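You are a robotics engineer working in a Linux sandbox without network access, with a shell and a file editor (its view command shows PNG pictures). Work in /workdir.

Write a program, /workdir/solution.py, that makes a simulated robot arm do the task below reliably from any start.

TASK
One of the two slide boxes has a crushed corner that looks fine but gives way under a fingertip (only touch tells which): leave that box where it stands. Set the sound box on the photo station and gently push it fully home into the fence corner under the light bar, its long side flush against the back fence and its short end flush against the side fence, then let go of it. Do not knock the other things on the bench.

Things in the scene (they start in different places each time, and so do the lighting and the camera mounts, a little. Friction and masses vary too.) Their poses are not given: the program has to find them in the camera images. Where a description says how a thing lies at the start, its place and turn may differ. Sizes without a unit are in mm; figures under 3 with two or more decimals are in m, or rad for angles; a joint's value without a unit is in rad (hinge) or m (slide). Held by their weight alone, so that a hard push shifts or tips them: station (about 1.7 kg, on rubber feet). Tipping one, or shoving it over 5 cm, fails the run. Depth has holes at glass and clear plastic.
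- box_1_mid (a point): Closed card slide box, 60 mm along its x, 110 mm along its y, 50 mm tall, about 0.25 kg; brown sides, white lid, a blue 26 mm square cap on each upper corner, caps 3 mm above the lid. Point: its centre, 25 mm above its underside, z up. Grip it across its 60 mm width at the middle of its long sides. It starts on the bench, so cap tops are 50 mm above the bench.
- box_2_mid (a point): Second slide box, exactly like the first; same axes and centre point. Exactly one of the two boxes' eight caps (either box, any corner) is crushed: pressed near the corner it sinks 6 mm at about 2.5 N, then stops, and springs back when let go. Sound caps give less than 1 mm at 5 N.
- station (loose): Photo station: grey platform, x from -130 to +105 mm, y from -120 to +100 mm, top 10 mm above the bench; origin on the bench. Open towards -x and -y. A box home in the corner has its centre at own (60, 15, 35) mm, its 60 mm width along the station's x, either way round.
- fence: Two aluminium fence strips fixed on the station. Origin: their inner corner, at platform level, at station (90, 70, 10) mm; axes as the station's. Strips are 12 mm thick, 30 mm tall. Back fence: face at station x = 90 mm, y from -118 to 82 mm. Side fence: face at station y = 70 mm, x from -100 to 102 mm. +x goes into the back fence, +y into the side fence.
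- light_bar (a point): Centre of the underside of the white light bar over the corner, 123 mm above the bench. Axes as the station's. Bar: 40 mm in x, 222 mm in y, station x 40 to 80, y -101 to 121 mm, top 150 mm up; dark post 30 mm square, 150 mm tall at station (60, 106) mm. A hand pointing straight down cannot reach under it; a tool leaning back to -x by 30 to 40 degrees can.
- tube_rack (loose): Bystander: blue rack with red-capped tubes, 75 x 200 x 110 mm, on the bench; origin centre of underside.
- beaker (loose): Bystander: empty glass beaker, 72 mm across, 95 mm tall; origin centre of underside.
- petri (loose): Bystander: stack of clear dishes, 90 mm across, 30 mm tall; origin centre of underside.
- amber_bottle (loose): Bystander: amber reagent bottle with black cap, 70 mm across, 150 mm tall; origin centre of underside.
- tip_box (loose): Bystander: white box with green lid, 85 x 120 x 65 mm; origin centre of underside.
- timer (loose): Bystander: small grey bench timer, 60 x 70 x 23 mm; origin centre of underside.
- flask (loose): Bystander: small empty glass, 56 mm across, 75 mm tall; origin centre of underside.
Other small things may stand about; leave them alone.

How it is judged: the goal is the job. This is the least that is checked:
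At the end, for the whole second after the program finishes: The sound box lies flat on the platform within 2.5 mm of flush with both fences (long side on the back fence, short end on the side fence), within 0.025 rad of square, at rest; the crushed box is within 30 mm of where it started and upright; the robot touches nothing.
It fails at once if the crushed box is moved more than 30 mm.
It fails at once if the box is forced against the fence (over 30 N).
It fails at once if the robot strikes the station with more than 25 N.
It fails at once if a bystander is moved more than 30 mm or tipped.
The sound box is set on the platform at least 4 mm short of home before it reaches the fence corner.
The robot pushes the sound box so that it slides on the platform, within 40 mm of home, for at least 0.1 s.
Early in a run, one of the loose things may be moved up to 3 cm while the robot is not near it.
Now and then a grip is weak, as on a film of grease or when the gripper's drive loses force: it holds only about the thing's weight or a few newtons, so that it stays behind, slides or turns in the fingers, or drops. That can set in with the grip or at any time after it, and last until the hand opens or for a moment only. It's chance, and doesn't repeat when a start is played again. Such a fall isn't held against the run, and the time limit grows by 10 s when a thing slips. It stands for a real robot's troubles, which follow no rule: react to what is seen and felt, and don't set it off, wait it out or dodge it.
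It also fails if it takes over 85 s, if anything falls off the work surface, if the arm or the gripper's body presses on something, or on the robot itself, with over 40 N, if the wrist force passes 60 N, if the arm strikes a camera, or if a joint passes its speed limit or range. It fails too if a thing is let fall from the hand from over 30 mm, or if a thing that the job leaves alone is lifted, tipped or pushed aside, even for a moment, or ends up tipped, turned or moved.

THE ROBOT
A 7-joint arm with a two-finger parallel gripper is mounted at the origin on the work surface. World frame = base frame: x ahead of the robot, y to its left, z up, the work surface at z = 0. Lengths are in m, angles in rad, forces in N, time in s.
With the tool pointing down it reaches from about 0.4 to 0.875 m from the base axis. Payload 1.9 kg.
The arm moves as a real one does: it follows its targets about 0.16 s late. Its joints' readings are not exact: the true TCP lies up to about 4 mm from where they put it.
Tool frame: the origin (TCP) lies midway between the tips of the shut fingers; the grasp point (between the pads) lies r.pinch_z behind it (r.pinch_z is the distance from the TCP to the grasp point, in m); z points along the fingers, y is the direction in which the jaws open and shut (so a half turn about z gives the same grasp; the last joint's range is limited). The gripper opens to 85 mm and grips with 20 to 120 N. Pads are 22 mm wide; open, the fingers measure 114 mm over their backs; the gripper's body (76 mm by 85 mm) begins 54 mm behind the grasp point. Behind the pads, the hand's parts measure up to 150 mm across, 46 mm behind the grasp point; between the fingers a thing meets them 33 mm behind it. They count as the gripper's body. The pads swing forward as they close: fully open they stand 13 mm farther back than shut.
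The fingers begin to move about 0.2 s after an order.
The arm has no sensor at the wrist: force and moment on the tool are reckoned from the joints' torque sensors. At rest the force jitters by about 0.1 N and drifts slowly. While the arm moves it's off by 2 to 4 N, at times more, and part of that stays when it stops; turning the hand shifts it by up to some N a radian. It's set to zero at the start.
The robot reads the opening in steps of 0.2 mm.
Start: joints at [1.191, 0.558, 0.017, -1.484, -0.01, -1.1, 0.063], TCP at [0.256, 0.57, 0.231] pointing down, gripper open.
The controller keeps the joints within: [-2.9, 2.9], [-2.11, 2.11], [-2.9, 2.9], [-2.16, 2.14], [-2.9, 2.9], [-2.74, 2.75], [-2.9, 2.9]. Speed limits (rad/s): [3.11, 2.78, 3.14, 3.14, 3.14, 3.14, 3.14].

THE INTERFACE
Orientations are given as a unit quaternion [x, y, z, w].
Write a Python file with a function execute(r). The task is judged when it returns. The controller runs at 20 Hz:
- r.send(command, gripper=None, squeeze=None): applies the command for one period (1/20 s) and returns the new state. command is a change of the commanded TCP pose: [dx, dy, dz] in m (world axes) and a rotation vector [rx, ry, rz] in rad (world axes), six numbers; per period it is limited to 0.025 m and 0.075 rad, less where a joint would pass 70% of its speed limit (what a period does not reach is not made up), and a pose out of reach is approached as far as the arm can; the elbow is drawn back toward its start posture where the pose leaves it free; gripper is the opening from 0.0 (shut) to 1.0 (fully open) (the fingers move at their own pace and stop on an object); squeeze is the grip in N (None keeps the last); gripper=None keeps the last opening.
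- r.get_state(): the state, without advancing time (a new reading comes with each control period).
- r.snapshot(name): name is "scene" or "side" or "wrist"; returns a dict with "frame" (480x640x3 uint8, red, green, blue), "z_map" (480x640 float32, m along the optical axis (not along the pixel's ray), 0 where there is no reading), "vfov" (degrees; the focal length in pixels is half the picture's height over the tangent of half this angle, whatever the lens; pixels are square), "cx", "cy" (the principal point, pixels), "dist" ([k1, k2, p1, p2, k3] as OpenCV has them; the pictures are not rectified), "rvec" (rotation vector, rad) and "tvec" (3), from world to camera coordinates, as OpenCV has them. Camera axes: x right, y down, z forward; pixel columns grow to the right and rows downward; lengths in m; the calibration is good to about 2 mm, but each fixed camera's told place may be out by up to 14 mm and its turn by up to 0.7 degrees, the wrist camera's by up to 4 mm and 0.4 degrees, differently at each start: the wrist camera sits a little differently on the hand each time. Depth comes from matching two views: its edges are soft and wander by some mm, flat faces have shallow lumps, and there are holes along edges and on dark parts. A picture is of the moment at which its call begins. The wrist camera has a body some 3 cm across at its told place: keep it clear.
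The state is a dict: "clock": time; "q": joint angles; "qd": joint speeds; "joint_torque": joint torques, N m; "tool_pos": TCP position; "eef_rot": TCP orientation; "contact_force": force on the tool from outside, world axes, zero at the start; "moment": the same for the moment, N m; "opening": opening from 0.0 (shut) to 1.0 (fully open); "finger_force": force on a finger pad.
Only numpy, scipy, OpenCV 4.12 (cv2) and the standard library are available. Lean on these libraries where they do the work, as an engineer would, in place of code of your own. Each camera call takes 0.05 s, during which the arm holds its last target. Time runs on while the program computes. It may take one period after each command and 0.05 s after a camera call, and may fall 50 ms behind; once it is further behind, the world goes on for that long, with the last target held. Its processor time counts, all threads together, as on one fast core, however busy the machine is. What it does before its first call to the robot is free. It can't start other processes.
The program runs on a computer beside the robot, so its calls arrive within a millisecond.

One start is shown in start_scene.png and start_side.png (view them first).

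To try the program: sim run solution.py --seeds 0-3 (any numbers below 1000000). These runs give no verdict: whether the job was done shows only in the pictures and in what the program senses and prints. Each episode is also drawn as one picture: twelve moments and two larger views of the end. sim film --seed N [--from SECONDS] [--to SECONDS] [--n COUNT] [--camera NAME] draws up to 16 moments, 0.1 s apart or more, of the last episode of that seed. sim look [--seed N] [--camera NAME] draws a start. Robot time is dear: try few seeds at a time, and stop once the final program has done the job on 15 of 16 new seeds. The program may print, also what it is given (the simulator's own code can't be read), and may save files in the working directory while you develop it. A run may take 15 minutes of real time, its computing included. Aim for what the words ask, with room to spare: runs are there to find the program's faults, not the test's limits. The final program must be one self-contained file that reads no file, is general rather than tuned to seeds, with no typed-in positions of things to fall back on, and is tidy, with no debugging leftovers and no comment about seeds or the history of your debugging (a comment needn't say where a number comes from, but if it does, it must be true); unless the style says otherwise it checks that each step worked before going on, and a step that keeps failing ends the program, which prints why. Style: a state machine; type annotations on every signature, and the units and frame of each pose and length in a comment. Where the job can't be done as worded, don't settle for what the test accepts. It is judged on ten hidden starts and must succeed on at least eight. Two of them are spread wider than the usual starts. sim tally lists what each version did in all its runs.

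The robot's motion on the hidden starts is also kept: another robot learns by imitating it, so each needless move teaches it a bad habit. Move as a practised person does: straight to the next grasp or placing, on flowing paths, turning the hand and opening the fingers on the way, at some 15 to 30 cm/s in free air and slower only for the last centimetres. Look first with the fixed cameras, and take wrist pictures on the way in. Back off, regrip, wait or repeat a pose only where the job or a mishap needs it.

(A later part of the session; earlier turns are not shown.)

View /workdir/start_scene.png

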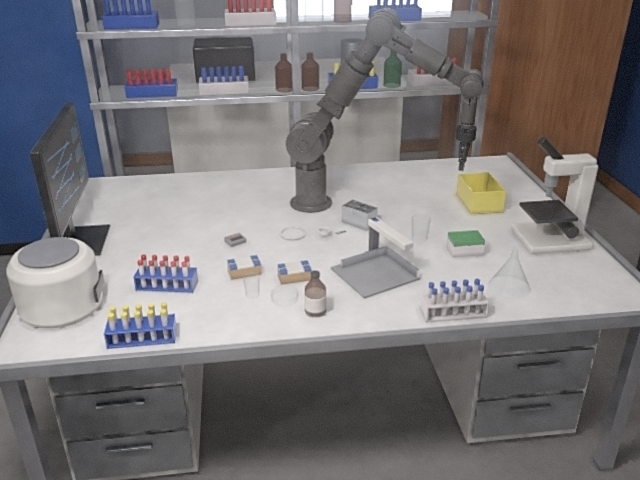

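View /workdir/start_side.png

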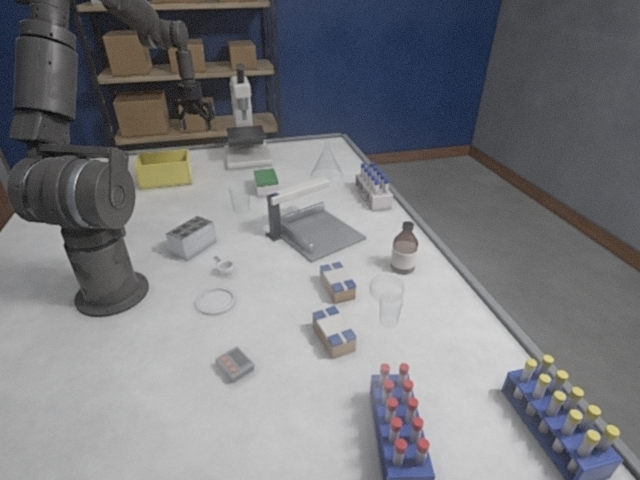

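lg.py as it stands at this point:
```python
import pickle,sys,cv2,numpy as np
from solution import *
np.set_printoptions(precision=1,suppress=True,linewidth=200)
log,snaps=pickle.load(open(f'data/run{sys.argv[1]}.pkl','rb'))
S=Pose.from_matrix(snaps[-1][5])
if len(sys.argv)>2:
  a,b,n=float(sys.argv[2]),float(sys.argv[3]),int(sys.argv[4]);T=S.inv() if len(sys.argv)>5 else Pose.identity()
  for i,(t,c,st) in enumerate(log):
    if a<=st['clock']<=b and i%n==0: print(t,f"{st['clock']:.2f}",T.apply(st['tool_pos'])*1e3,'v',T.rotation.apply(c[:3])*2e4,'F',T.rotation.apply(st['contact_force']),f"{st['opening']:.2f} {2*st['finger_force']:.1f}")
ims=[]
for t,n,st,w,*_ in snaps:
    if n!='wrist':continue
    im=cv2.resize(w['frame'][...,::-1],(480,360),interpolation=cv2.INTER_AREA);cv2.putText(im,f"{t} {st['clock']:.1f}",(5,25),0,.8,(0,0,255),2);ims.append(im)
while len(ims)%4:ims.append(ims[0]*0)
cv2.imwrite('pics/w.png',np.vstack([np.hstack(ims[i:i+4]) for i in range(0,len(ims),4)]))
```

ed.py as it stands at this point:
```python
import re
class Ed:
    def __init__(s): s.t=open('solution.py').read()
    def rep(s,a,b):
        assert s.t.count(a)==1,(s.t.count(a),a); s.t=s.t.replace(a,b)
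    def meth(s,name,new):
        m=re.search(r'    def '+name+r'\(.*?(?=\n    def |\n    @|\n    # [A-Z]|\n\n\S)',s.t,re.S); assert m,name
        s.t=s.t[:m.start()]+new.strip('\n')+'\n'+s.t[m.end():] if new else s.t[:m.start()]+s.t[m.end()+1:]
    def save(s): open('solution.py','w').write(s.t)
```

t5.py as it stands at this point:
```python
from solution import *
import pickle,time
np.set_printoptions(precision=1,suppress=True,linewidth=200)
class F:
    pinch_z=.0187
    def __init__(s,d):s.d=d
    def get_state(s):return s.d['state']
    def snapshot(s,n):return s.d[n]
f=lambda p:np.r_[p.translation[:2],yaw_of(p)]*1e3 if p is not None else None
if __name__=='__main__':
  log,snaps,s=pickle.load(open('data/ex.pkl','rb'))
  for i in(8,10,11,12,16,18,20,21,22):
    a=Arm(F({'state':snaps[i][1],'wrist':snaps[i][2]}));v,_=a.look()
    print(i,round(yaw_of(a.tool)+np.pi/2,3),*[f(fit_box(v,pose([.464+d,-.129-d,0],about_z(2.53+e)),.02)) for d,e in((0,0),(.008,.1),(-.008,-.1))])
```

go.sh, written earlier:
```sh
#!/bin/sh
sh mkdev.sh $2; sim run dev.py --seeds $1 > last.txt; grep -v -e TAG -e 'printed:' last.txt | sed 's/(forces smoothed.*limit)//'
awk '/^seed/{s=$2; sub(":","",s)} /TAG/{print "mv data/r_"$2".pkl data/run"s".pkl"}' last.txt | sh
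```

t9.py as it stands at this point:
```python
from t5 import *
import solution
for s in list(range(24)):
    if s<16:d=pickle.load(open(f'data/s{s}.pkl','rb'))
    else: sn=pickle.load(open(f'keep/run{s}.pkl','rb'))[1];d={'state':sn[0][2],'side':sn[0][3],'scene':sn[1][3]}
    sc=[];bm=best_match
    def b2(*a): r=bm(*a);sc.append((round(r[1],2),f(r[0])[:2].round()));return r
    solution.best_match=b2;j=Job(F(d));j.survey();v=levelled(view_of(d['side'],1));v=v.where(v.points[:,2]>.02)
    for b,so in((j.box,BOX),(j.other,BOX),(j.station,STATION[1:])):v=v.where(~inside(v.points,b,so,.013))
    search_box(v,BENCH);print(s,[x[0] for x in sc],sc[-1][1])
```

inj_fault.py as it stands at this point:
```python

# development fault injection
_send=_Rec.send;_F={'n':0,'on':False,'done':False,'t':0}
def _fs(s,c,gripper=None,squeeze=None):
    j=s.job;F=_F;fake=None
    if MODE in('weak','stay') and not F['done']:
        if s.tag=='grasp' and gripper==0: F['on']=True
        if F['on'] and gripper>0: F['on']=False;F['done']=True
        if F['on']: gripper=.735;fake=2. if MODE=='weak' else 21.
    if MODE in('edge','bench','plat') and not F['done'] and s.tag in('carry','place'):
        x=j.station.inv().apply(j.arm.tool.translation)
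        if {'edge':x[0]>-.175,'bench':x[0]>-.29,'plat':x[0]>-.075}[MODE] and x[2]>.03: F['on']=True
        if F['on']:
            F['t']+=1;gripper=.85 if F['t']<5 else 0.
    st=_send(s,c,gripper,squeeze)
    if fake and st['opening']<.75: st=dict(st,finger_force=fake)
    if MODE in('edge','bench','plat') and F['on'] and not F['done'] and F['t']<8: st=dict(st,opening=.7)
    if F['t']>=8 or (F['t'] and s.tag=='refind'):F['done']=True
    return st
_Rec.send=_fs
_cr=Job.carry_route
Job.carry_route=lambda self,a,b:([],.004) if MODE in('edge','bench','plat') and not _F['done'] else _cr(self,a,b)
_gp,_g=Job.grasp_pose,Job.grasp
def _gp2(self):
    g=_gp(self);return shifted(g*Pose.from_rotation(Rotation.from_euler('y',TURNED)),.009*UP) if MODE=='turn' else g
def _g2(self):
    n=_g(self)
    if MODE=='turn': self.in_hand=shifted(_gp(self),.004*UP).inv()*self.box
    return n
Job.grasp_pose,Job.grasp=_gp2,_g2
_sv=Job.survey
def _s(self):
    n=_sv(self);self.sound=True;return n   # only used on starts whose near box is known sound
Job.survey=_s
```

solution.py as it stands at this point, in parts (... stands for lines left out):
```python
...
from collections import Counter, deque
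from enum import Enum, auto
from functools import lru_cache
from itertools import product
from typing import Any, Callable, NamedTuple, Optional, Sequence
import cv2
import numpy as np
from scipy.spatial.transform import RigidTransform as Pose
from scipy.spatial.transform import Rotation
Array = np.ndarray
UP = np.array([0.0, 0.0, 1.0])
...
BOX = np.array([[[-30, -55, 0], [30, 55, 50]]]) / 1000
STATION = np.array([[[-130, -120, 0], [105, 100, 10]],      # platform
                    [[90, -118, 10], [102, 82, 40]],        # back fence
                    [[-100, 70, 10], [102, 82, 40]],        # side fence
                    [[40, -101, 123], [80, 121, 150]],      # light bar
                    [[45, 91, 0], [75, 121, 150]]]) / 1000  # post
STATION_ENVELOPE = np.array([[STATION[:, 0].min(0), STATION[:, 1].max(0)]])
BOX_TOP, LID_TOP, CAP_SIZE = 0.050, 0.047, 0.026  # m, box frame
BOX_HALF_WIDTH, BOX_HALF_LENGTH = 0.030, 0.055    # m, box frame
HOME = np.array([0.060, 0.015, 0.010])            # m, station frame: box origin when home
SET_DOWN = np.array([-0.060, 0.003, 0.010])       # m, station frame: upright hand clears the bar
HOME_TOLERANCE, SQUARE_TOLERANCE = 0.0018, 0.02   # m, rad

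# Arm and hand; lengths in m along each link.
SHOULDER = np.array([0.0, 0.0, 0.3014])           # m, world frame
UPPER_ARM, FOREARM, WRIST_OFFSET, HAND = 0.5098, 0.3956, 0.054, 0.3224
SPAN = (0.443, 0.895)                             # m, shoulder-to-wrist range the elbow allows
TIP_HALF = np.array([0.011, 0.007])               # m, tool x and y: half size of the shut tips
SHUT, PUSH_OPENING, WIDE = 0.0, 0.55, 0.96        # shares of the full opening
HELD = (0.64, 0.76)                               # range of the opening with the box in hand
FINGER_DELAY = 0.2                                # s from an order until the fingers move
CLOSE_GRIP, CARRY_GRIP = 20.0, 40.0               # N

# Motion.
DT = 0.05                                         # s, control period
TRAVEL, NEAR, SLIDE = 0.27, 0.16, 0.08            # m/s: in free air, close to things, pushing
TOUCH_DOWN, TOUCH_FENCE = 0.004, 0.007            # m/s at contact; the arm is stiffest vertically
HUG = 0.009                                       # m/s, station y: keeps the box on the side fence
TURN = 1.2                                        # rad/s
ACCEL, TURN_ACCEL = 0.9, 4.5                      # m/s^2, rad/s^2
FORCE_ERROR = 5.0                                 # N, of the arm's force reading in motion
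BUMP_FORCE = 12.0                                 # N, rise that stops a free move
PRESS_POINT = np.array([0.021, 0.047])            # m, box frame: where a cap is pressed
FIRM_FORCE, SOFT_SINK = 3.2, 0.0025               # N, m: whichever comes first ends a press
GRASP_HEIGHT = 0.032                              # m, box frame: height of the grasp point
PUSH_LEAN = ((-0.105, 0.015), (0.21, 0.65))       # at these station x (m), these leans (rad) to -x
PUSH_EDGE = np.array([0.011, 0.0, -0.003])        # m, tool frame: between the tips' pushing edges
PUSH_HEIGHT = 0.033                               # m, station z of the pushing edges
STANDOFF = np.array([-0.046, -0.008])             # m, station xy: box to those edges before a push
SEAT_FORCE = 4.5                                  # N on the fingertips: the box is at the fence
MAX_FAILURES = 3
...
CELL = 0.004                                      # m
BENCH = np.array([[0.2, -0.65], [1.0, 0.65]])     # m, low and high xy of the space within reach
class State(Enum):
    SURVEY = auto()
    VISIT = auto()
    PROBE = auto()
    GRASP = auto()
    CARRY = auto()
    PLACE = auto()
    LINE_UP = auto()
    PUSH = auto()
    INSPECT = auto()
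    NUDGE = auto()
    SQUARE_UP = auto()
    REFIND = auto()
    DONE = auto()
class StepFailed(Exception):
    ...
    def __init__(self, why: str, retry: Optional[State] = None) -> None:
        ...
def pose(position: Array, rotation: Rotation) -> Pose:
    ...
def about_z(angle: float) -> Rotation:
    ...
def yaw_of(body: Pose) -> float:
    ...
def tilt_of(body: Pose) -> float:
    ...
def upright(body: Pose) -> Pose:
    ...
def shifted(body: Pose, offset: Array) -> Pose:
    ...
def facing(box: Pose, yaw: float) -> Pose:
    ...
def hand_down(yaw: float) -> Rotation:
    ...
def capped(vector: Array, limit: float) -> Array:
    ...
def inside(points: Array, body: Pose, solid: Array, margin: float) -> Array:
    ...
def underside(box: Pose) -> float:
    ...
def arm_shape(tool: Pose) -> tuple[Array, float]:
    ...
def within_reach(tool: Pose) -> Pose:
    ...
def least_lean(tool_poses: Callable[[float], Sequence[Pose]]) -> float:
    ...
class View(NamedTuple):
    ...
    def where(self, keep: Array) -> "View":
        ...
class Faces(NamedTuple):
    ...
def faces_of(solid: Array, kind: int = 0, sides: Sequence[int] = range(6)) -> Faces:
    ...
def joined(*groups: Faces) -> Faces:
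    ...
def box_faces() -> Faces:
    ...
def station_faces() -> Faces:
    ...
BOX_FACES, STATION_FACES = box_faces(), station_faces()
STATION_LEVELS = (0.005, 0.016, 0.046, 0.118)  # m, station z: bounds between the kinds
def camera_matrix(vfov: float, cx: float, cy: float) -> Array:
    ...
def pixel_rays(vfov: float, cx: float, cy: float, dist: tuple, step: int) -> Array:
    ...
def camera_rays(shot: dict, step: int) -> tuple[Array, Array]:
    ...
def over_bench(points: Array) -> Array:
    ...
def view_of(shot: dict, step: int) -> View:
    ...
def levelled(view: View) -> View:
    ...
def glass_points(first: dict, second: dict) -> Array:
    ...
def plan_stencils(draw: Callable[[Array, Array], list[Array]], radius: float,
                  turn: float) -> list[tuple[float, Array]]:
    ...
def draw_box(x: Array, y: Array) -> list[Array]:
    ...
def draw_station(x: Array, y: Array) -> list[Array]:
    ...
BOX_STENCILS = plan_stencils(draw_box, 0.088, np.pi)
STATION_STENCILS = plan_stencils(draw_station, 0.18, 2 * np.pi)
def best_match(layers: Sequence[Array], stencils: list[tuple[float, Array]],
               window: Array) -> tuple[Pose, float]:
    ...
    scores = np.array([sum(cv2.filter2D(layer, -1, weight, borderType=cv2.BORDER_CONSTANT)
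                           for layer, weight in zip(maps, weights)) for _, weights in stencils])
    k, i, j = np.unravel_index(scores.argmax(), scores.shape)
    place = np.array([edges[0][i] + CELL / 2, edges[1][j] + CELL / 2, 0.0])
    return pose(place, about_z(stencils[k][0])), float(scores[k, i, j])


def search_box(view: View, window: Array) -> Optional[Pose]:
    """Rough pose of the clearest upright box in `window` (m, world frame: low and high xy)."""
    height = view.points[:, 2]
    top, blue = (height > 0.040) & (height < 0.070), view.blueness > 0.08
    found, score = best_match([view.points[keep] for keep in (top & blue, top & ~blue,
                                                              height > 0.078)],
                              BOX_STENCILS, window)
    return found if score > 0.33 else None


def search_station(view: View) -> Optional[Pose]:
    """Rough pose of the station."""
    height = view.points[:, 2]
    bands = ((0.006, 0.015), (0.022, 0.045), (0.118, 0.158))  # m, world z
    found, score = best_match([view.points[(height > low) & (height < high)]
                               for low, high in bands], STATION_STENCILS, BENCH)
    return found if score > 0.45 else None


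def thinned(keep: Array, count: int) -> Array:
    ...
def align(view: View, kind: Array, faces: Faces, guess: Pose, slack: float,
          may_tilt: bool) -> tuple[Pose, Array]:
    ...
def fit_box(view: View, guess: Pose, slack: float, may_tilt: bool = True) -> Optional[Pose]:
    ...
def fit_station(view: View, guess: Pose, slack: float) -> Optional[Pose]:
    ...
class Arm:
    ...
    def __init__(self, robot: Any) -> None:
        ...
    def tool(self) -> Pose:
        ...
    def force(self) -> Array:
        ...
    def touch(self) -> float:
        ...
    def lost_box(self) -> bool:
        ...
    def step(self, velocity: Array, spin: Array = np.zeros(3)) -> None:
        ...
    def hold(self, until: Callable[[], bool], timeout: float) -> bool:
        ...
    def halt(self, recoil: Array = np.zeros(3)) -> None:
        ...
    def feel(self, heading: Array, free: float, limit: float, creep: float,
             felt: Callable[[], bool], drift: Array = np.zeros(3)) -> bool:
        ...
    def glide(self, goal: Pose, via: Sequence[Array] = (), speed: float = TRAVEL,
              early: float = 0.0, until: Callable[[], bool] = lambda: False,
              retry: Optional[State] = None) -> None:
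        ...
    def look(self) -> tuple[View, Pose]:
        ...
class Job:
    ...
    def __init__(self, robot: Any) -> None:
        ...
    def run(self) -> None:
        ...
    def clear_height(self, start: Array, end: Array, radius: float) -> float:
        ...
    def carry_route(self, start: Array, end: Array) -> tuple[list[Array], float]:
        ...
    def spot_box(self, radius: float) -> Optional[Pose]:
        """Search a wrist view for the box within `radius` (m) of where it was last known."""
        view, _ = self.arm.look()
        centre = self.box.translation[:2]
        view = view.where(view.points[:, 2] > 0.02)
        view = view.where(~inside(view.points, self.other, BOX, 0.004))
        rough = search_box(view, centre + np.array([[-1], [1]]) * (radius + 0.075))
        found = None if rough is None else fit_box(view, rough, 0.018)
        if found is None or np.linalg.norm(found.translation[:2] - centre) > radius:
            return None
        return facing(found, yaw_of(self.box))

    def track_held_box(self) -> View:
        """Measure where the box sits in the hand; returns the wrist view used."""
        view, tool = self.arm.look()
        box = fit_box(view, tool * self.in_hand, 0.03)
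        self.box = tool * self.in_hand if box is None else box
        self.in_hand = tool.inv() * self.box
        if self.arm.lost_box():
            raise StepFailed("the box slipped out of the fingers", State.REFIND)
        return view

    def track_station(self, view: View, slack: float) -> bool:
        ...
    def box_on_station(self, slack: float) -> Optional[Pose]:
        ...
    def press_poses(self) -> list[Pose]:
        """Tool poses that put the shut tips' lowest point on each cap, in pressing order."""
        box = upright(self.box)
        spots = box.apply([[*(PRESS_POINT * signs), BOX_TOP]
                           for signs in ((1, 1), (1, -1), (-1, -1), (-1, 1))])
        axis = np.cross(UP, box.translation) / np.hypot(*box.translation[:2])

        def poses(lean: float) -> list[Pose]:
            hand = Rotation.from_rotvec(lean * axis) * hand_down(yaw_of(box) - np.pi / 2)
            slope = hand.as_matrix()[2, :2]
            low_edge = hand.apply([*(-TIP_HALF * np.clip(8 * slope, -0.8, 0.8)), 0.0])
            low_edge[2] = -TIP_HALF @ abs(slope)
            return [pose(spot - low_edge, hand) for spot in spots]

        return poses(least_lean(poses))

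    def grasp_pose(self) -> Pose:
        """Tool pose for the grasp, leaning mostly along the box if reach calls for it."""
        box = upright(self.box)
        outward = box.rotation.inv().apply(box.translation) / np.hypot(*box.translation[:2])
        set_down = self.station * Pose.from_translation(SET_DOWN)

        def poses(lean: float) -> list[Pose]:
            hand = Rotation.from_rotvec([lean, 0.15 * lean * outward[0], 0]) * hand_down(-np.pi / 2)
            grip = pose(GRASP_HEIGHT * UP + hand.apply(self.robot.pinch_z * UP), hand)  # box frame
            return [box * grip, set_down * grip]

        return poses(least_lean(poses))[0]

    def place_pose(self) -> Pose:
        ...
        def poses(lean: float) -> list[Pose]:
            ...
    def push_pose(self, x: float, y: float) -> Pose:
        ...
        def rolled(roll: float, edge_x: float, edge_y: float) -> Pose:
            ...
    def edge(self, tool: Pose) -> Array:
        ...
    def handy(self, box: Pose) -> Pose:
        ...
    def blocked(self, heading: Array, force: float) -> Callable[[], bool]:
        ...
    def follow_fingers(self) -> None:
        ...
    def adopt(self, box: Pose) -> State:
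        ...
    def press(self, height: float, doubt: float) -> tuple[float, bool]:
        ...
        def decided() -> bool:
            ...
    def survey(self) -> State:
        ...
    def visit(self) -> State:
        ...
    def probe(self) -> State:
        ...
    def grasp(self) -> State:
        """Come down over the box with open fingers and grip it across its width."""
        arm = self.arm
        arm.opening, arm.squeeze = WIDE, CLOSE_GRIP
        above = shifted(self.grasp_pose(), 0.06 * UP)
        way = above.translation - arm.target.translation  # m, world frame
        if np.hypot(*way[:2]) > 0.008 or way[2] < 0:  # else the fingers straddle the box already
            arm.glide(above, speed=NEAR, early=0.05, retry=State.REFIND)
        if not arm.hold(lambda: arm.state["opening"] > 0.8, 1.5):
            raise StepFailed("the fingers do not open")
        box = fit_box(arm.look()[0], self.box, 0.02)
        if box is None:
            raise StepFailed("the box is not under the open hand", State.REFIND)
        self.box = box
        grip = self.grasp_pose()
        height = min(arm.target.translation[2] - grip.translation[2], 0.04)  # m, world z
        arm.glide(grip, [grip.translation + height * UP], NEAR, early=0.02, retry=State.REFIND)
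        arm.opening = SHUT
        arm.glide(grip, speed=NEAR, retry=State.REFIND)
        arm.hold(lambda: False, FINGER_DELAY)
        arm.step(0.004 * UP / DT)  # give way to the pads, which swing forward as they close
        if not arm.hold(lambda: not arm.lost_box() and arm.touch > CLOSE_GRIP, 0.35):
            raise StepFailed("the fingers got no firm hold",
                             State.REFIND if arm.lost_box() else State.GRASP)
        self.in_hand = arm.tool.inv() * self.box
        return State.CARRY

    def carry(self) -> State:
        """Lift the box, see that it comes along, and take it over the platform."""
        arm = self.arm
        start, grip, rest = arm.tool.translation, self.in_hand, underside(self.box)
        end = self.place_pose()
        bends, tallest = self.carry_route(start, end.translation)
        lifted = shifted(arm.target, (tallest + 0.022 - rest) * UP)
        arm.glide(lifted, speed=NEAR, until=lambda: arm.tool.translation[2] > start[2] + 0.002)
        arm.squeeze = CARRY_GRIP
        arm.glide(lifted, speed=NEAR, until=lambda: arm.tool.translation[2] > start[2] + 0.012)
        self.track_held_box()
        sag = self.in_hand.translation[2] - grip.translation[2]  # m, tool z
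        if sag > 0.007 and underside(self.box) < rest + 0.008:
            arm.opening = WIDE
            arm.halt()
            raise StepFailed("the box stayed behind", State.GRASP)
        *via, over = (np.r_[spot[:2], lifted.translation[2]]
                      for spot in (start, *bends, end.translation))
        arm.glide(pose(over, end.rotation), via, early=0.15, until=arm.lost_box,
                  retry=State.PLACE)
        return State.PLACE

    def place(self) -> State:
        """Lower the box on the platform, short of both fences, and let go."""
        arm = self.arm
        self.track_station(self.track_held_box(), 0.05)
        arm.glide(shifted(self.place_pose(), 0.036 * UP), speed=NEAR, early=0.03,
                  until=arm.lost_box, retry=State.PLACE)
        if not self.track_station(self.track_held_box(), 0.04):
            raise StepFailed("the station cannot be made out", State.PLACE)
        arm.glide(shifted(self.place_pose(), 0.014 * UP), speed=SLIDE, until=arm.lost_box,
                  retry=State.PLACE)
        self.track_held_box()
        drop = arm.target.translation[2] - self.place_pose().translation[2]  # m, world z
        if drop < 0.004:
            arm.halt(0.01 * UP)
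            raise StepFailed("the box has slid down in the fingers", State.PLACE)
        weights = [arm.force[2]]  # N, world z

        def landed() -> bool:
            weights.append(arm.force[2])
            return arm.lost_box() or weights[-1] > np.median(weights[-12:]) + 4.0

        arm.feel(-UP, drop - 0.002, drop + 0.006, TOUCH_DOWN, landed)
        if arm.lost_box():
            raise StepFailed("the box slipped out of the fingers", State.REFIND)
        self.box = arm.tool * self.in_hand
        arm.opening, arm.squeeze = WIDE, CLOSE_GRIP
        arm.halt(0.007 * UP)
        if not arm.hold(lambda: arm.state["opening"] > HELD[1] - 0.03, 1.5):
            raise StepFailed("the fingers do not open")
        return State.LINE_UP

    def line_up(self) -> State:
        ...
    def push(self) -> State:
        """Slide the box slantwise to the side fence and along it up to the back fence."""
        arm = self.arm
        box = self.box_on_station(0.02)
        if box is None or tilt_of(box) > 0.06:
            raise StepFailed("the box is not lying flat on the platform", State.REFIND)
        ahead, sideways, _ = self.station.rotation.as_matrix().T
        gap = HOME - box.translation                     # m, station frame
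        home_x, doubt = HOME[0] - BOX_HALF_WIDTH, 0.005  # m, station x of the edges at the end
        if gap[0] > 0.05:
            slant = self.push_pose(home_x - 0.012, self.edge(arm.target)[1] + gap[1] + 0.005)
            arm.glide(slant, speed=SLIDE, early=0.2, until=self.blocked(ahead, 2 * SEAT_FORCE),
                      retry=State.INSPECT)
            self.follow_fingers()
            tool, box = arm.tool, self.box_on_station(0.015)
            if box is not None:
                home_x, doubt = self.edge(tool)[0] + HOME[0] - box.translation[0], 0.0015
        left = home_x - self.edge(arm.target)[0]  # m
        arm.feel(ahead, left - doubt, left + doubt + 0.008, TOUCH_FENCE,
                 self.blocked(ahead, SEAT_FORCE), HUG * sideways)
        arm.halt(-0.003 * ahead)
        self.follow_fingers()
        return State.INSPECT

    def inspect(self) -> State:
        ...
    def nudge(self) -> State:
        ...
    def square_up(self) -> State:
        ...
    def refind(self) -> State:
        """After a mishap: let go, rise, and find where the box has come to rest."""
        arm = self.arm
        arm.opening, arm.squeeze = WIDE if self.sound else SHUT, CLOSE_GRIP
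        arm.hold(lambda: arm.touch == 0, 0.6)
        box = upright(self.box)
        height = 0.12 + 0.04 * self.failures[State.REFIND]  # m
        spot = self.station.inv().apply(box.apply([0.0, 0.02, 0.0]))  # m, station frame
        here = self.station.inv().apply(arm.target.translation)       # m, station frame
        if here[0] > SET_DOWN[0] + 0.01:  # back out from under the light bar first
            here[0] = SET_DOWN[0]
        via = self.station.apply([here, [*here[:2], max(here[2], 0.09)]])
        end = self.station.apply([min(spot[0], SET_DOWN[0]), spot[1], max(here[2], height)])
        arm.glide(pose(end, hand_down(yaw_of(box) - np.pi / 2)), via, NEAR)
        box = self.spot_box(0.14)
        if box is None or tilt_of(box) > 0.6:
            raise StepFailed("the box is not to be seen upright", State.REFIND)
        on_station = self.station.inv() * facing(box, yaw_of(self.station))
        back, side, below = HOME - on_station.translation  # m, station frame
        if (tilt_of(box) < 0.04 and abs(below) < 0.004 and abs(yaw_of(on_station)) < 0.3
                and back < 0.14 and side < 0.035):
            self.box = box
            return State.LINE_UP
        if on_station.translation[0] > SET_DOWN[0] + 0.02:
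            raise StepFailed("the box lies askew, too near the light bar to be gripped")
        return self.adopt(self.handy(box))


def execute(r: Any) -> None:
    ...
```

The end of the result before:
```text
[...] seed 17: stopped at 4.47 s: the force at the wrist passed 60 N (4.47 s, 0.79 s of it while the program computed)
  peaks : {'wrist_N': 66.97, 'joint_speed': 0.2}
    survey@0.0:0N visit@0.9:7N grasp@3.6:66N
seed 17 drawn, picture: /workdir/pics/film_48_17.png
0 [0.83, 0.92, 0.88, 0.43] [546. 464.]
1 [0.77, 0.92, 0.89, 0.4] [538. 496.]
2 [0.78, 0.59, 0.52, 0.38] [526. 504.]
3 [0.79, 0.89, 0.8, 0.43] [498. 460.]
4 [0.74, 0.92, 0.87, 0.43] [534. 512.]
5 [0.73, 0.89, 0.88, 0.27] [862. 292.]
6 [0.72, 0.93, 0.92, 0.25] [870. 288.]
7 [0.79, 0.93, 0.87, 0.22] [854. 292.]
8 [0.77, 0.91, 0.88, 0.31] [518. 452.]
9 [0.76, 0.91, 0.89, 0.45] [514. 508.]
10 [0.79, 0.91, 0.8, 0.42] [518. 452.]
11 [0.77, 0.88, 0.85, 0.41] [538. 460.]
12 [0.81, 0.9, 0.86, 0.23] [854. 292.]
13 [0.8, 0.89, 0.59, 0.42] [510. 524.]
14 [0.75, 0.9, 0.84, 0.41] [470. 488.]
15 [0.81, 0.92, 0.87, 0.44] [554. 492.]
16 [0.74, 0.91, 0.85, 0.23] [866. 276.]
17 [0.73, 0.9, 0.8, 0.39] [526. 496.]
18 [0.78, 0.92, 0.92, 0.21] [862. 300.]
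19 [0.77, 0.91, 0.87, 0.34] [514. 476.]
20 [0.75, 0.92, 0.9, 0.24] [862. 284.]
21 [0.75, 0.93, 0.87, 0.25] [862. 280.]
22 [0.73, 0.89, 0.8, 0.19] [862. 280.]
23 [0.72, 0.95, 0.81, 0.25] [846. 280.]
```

```bash
cd /workdir; python3 lg.py 17 4.0 4.5 1;  python3 lg.py 22 6.1 7.1 1 s; sim film --seed 22 --from 6.3 --to 7.02 --n 8 --camera wrist
```

View /workdir/pics/film_48_17.png

View /workdir/pics/film_47_22.png

```text
grasp 4.04 [479.7 -59.6  91. ] v [  42.2    4.6 -154.3] F [ 3.8 -4.5  1.2] 0.96 0.0
grasp 4.09 [481.8 -59.8  85. ] v [  42.2    4.6 -154.3] F [ 3.4 -3.7  1.1] 0.96 0.0
grasp 4.14 [483.9 -59.7  78.2] v [  42.2    4.6 -154.3] F [ 1.6 -6.1  2.5] 0.96 0.0
grasp 4.19 [485.9 -59.4  70.8] v [  42.2    4.6 -154.3] F [ 2.9 -4.4  3.1] 0.96 0.0
grasp 4.24 [487.9 -59.2  63. ] v [  40.5    4.4 -148.1] F [ 3.7 -2.9  3.9] 0.96 0.0
grasp 4.29 [489.8 -59.1  55.1] v [  31.9    3.5 -116.5] F [ 3.1 -4.8  3. ] 0.96 0.0
grasp 4.34 [491.6 -59.1  47.5] v [ 22.9   2.5 -83.7] F [ 3.  -3.7  3.1] 0.96 0.0
grasp 4.39 [493.1 -59.1  40.6] v [ 11.1   1.2 -40.5] F [ 2.8 -4.6  3.7] 0.96 0.0
grasp 4.44 [493.9 -59.3  35.1] v [0. 0. 0.] F [-6.8  5.  65. ] 0.96 64.8
carry 6.11 [-121.5   15.1   50.9] v [144.4 -53.7  -3.7] F [ 1.2  1.9 -0.7] 0.70 103.8
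carry 6.16 [-115.8   12.    50.9] v [138.1 -51.3  -3.5] F [-8.7 -0.1 -2.1] 0.70 103.8
place 6.26 [-102.7    7.4   50.4] v [130.2 -36.3  38.2] F [ 1.1  1.2 -1.8] 0.70 103.9
place 6.31 [-96.4   5.9  50.1] v [108.1 -18.2  73. ] F [ 1.5  1.2 -1.1] 0.70 103.9
place 6.36 [-90.7   4.7  50.7] v [81.  -8.3 73.1] F [ 1.2  0.7 -2.2] 0.70 103.8
place 6.41 [-85.6   3.6  52.4] v [63.4 -6.5 57.2] F [ 1.1 -0.5 -0. ] 0.70 103.8
place 6.51 [-77.7   1.9  56.9] v [56.8 -0.6 13.1] F [ 1.2  1.9 -1.6] 0.70 103.8
place 6.56 [-74.9   1.6  58.2] v [ 46.5   5.1 -30.4] F [-0.   0.8 -1.5] 0.70 103.8
place 6.61 [-72.5   1.5  58.9] v [ 32.2  10.5 -72.5] F [-0.2  0.6 -0.1] 0.70 103.8
place 6.66 [-70.5   1.5  59. ] v [ 32.2  10.5 -72.5] F [ 1.   1.1 -1. ] 0.70 103.8
place 6.71 [-69.3   1.6  59. ] v [ 32.2  10.5 -72.5] F [ 1.7  1.  -1.1] 0.70 103.8
place 6.76 [-68.6   1.   58.5] v [ 32.2  10.5 -72.5] F [ 1.4  1.  -0.5] 0.70 103.8
place 6.81 [-67.1  -0.7  56.5] v [ 28.    9.1 -63.2] F [-0.9 -1.1  0.6] 0.76 0.0
place 6.86 [-64.2  -1.9  53.2] v [  9.9   3.2 -22.4] F [-0.4 -0.5  0.9] 0.84 0.0
place 6.91 [-61.   -2.6  49.5] v [-4.6 -1.5 10.3] F [-2.2  3.6 16.9] 0.85 18.7
refind 7.01 [-61.3  -2.9  47.7] v [0. 0. 0.] F [-5.7 10.8 64.6] 0.85 62.8
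picture: /workdir/pics/part_0_22.png
```

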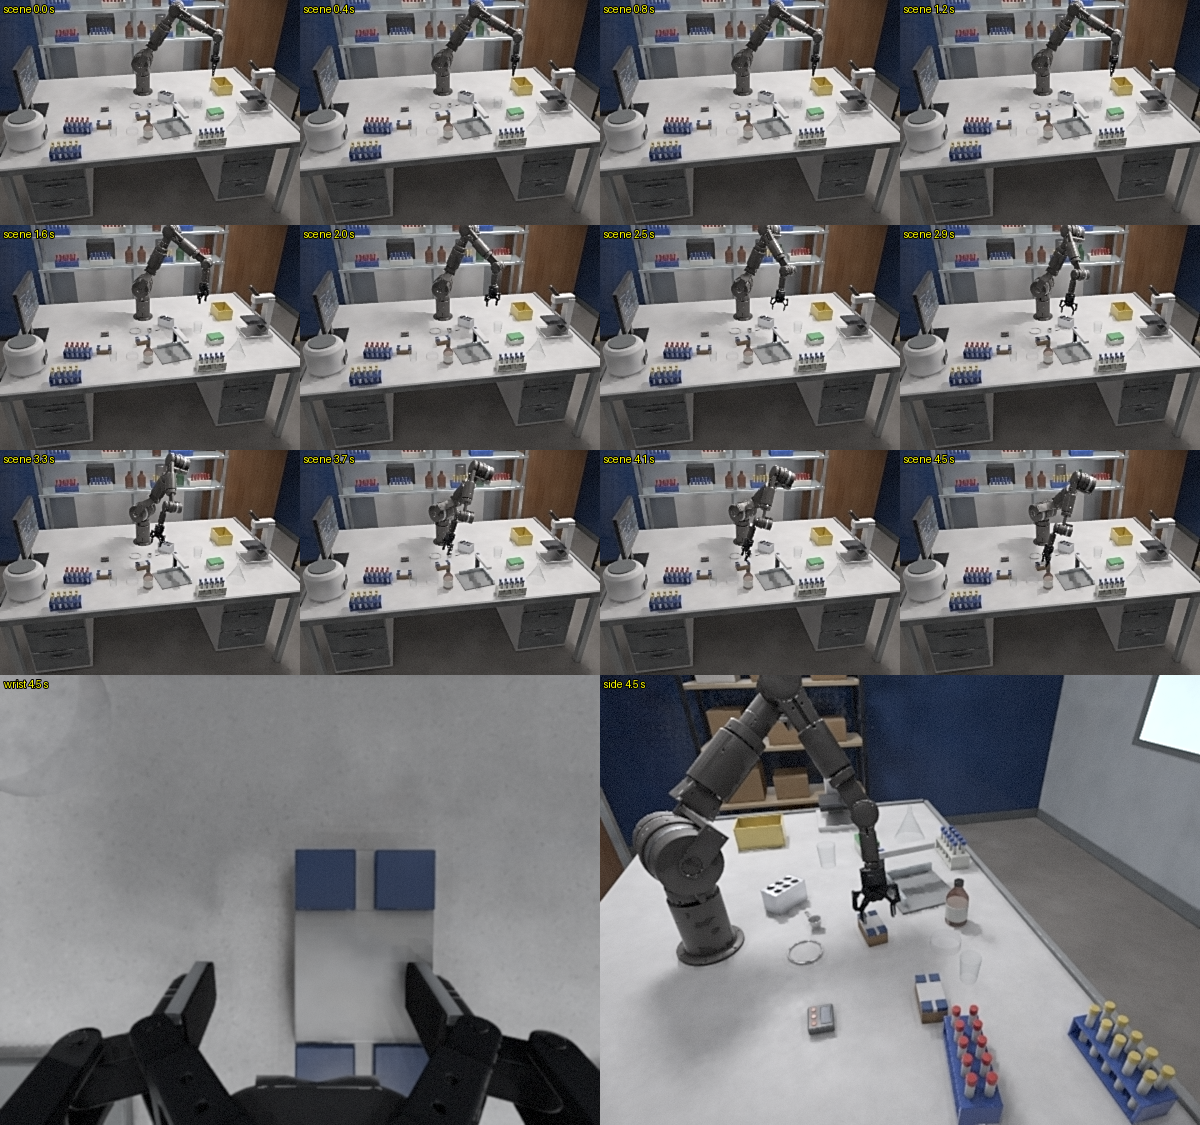

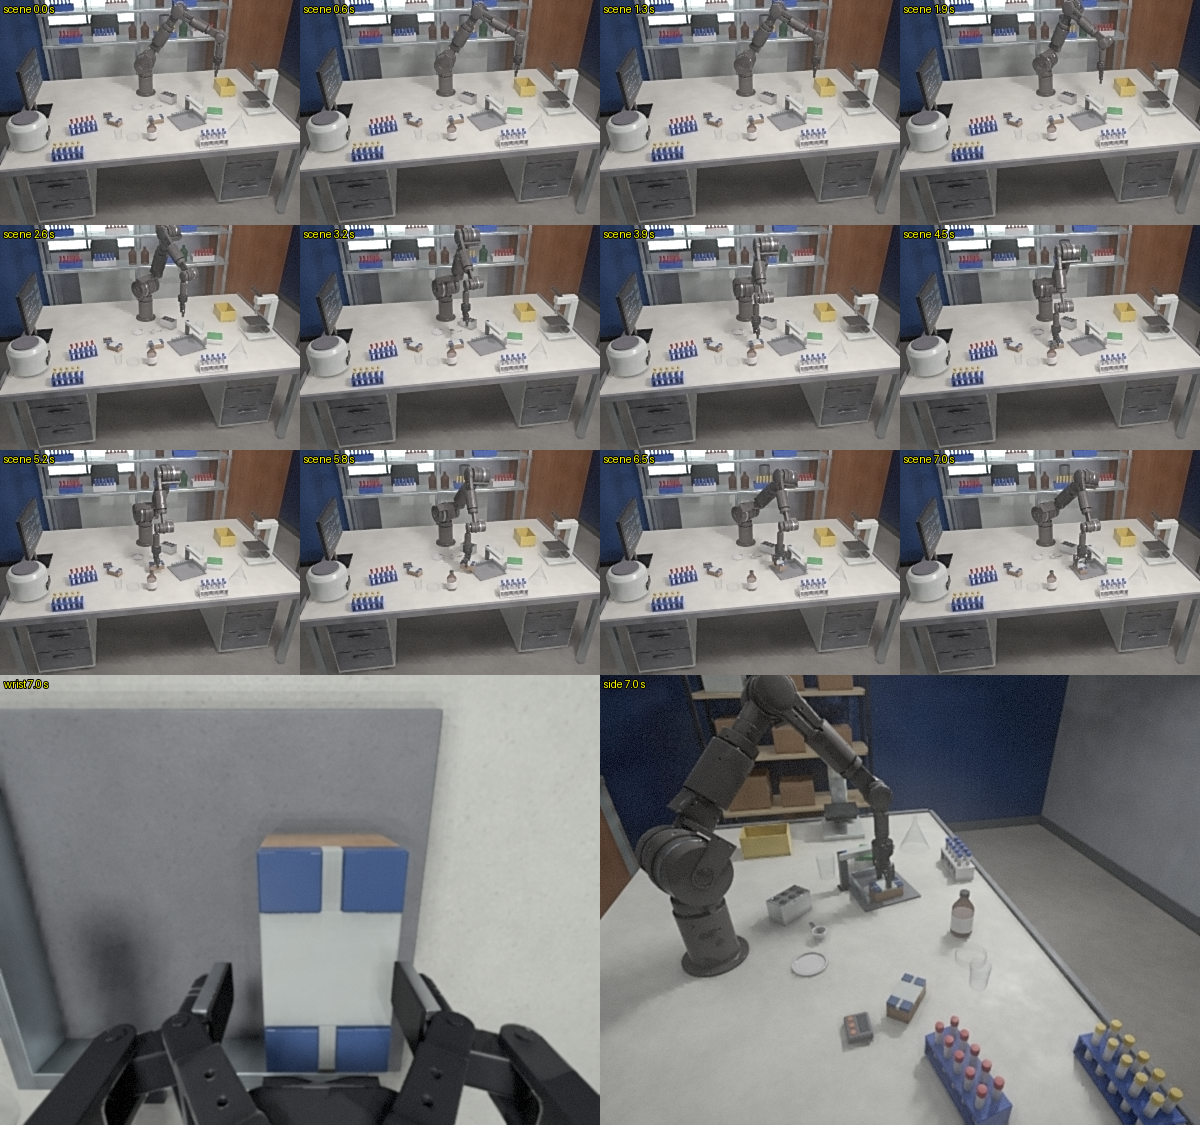

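```bash
cd /workdir; python3 - <<'E'
from ed import Ed
e=Ed()
e.rep("SHUT, PUSH_OPENING, WIDE = 0.0, 0.55, 0.96 ","SHUT, PUSH_OPENING, WIDE = 0.0, 0.55, 1.0  ")
e.rep('''        height = min(arm.target.translation[2] - grip.translation[2], 0.04)  # m, world z
        arm.glide(grip, [grip.translation + height * UP], NEAR, early=0.02, retry=State.REFIND)
''','''        entry = shifted(grip, box.rotation.apply(0.036 * UP))

        def centred() -> bool:
            return all(abs((grip.inv() * tool).translation[1]) < 0.004
                       for tool in (arm.tool, arm.target))

        arm.glide(entry, speed=NEAR, until=centred, retry=State.REFIND)
        if not arm.hold(centred, 1.0):
            raise StepFailed("the fingers are not lined up with the box", State.REFIND)
        arm.glide(grip, speed=NEAR, early=0.02, retry=State.REFIND)
''')
e.rep('''        box = upright(self.box)
        outward''','''        box = self.box if tilt_of(self.box) > LEVEL else upright(self.box)
        outward''')
e.rep("HOME_TOLERANCE, SQ","LEVEL = 0.05                                      # rad: a box tilted less than this lies flat\nHOME_TOLERANCE, SQ")
e.rep("tilt_of(box) > 0.06:","tilt_of(box) > LEVEL:");e.rep("tilt_of(box) < 0.04 ","tilt_of(box) < LEVEL ")
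e.meth('track_held_box','''
    def check_hold(self) -> None:
        """If the box has gone, pull up before the closing fingers can come down on it."""
        if self.arm.lost_box():
            self.box = self.arm.tool * self.in_hand
            self.arm.opening = WIDE
            if self.arm.velocity[2] < 0:
                self.arm.velocity = self.arm.velocity * UP
                self.arm.halt(0.02 * UP)
            raise StepFailed("the box slipped out of the fingers", State.REFIND)

    def track_held_box(self) -> View:
        """Measure where the box sits in the hand; returns the wrist view used."""
        self.check_hold()
        view, tool = self.arm.look()
        box = fit_box(view, tool * self.in_hand, 0.03)
        self.box = tool * self.in_hand if box is None else box
        self.in_hand = tool.inv() * self.box
        return view
''')
e.rep('''        if arm.lost_box():
            raise StepFailed("the box slipped out of the fingers", State.REFIND)
        self.box = arm.tool''','''        self.check_hold()
        self.box = arm.tool''')
a=e.t.index("def search_box");b=e.t.index("def search_station")
e.t=e.t[:a]+'''def search_box(view: View, window: Array, raised: float = 0.0) -> Optional[Pose]:
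    """Rough pose of the clearest upright box in `window` (m, world frame: low and high xy).

    The box may stand up to `raised` (m) above the bench.
    """
    height = view.points[:, 2] - BOX_TOP  # m
    tall, blue = height > raised + 0.008, view.blueness > 0.08
    top = (height > -0.010) & ~tall
    found, score = best_match([view.points[keep] for keep in (top & blue, top & ~blue, tall)],
                              BOX_STENCILS, window)
    return found if score > 0.3 else None


'''+e.t[b:]
e.rep("(radius + 0.075))","(radius + 0.075), 0.02)")
e.save()
E
python3 t9.py | awk '{print $1,$3,$4,$5}' | tr '\n' ';'
python3 - <<'E'
from t5 import *
for s in [0,1,4,5,6,11,16,17,18,19,20,21,22,23]:
    log,sn=pickle.load(open(f'keep/run{s}.pkl','rb'));c=[x for x in sn if x[0]=='carry'][0];B=Pose.from_matrix(c[4]);p=[x for x in sn if x[0]=='place'][0]
    g=[B.inv().apply(l[2]['tool_pos']) for l in log if l[0]=='grasp'];g=[q for q in g if q[2]<.04][0]
    print(s,'track',round(g[0]*1e3,1),'cam',round(p[6][1,3]*1e3,1),end='; ')
E
sed -i "s/'edge':x\[0\]>-.175/'edge':x[0]>-.215/" inj_fault.py
t(){ (cat inj_fault.py; echo "MODE='$1';TURNED=${3:-0}") > inj.py; echo "== $1"; sh go.sh $2 inj.py | grep -v '^1 run'; }
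t edge 21; t plat 22; t turn 21 0.3
```

```text
0 0.92, 0.88, 0.04];1 0.92, 0.89, 0.12];2 0.59, 0.52, 0.04];3 0.89, 0.8, 0.14];4 0.92, 0.87, 0.07];5 0.89, 0.88, 0.1];6 0.93, 0.92, 0.04];7 0.93, 0.87, 0.11];8 0.91, 0.88, 0.06];9 0.91, 0.89, 0.04];10 0.91, 0.8, 0.05];11 0.88, 0.85, 0.12];12 0.9, 0.86, 0.09];13 0.89, 0.59, 0.08];14 0.9, 0.84, 0.04];15 0.92, 0.87, 0.06];16 0.91, 0.85, 0.04];17 0.9, 0.8, 0.1];18 0.92, 0.92, 0.11];19 0.91, 0.87, 0.08];20 0.92, 0.9, 0.08];21 0.93, 0.87, 0.15];22 0.89, 0.8, 0.1];23 0.95, 0.81, 0.13];0 track 2.1 cam 1.6; 1 track 0.7 cam -3.1; 4 track -1.3 cam 0.2; 5 track -3.7 cam 1.3; 6 track 0.8 cam 1.4; 11 track 0.8 cam 1.8; 16 track 3.2 cam -0.7; 17 track 6.0 cam 0.1; 18 track -4.4 cam 1.2; 19 track 0.2 cam -2.4; 20 track -3.1 cam 0.2; 21 track 3.6 cam 0.3; 22 track -0.5 cam 0.7; 23 track -0.8 cam 0.7; == edge
seed 21: ran (18.52 s, 0.88 s of it while the program computed)
  peaks : {'wrist_N': 23.57, 'joint_speed': 0.39}
    PLACE: the box slipped out of the fingers; going to REFIND
    Measured gaps -0.0 mm (back) and 0.1 mm (side), -0.001 rad off square.
    The sound box is home.
    survey@0.0:0N visit@1.0:4N grasp@3.8:12N carry@5.0:4N place@6.5:37N refind@6.6:4N grasp@7.4:9N carry@8.7:14N place@9.4:11N line_up@11.8:5N push@13.8:7N inspect@16.5:5N
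seed 21 drawn, picture: /workdir/pics/film_49_21.png
== plat
seed 22: ran (14.52 s, 0.92 s of it while the program computed)
  peaks : {'wrist_N': 7.79, 'joint_speed': 0.42}
    PLACE: the box has slid down in the fingers; going to PLACE
    PLACE: the box slipped out of the fingers; going to REFIND
    Measured gaps -0.4 mm (back) and 0.1 mm (side), -0.001 rad off square.
    The sound box is home.
    survey@0.0:0N visit@1.0:3N grasp@3.6:21N carry@4.7:8N place@6.2:3N place@7.1:0N refind@7.1:9N line_up@8.1:4N push@9.7:9N inspect@12.6:3N
seed 22 drawn, picture: /workdir/pics/film_50_22.png
== turn
seed 21: ran (15.55 s, 0.8 s of it while the program computed)
  peaks : {'wrist_N': 6.19, 'joint_speed': 0.4}
    Measured gaps -0.2 mm (back) and 0.2 mm (side), 0.000 rad off square.
    The sound box is home.
    survey@0.0:0N visit@0.9:5N grasp@3.8:14N carry@4.8:5N place@6.4:5N line_up@8.9:5N push@10.8:7N inspect@13.6:4N
seed 21 drawn, picture: /workdir/pics/film_51_21.png
```

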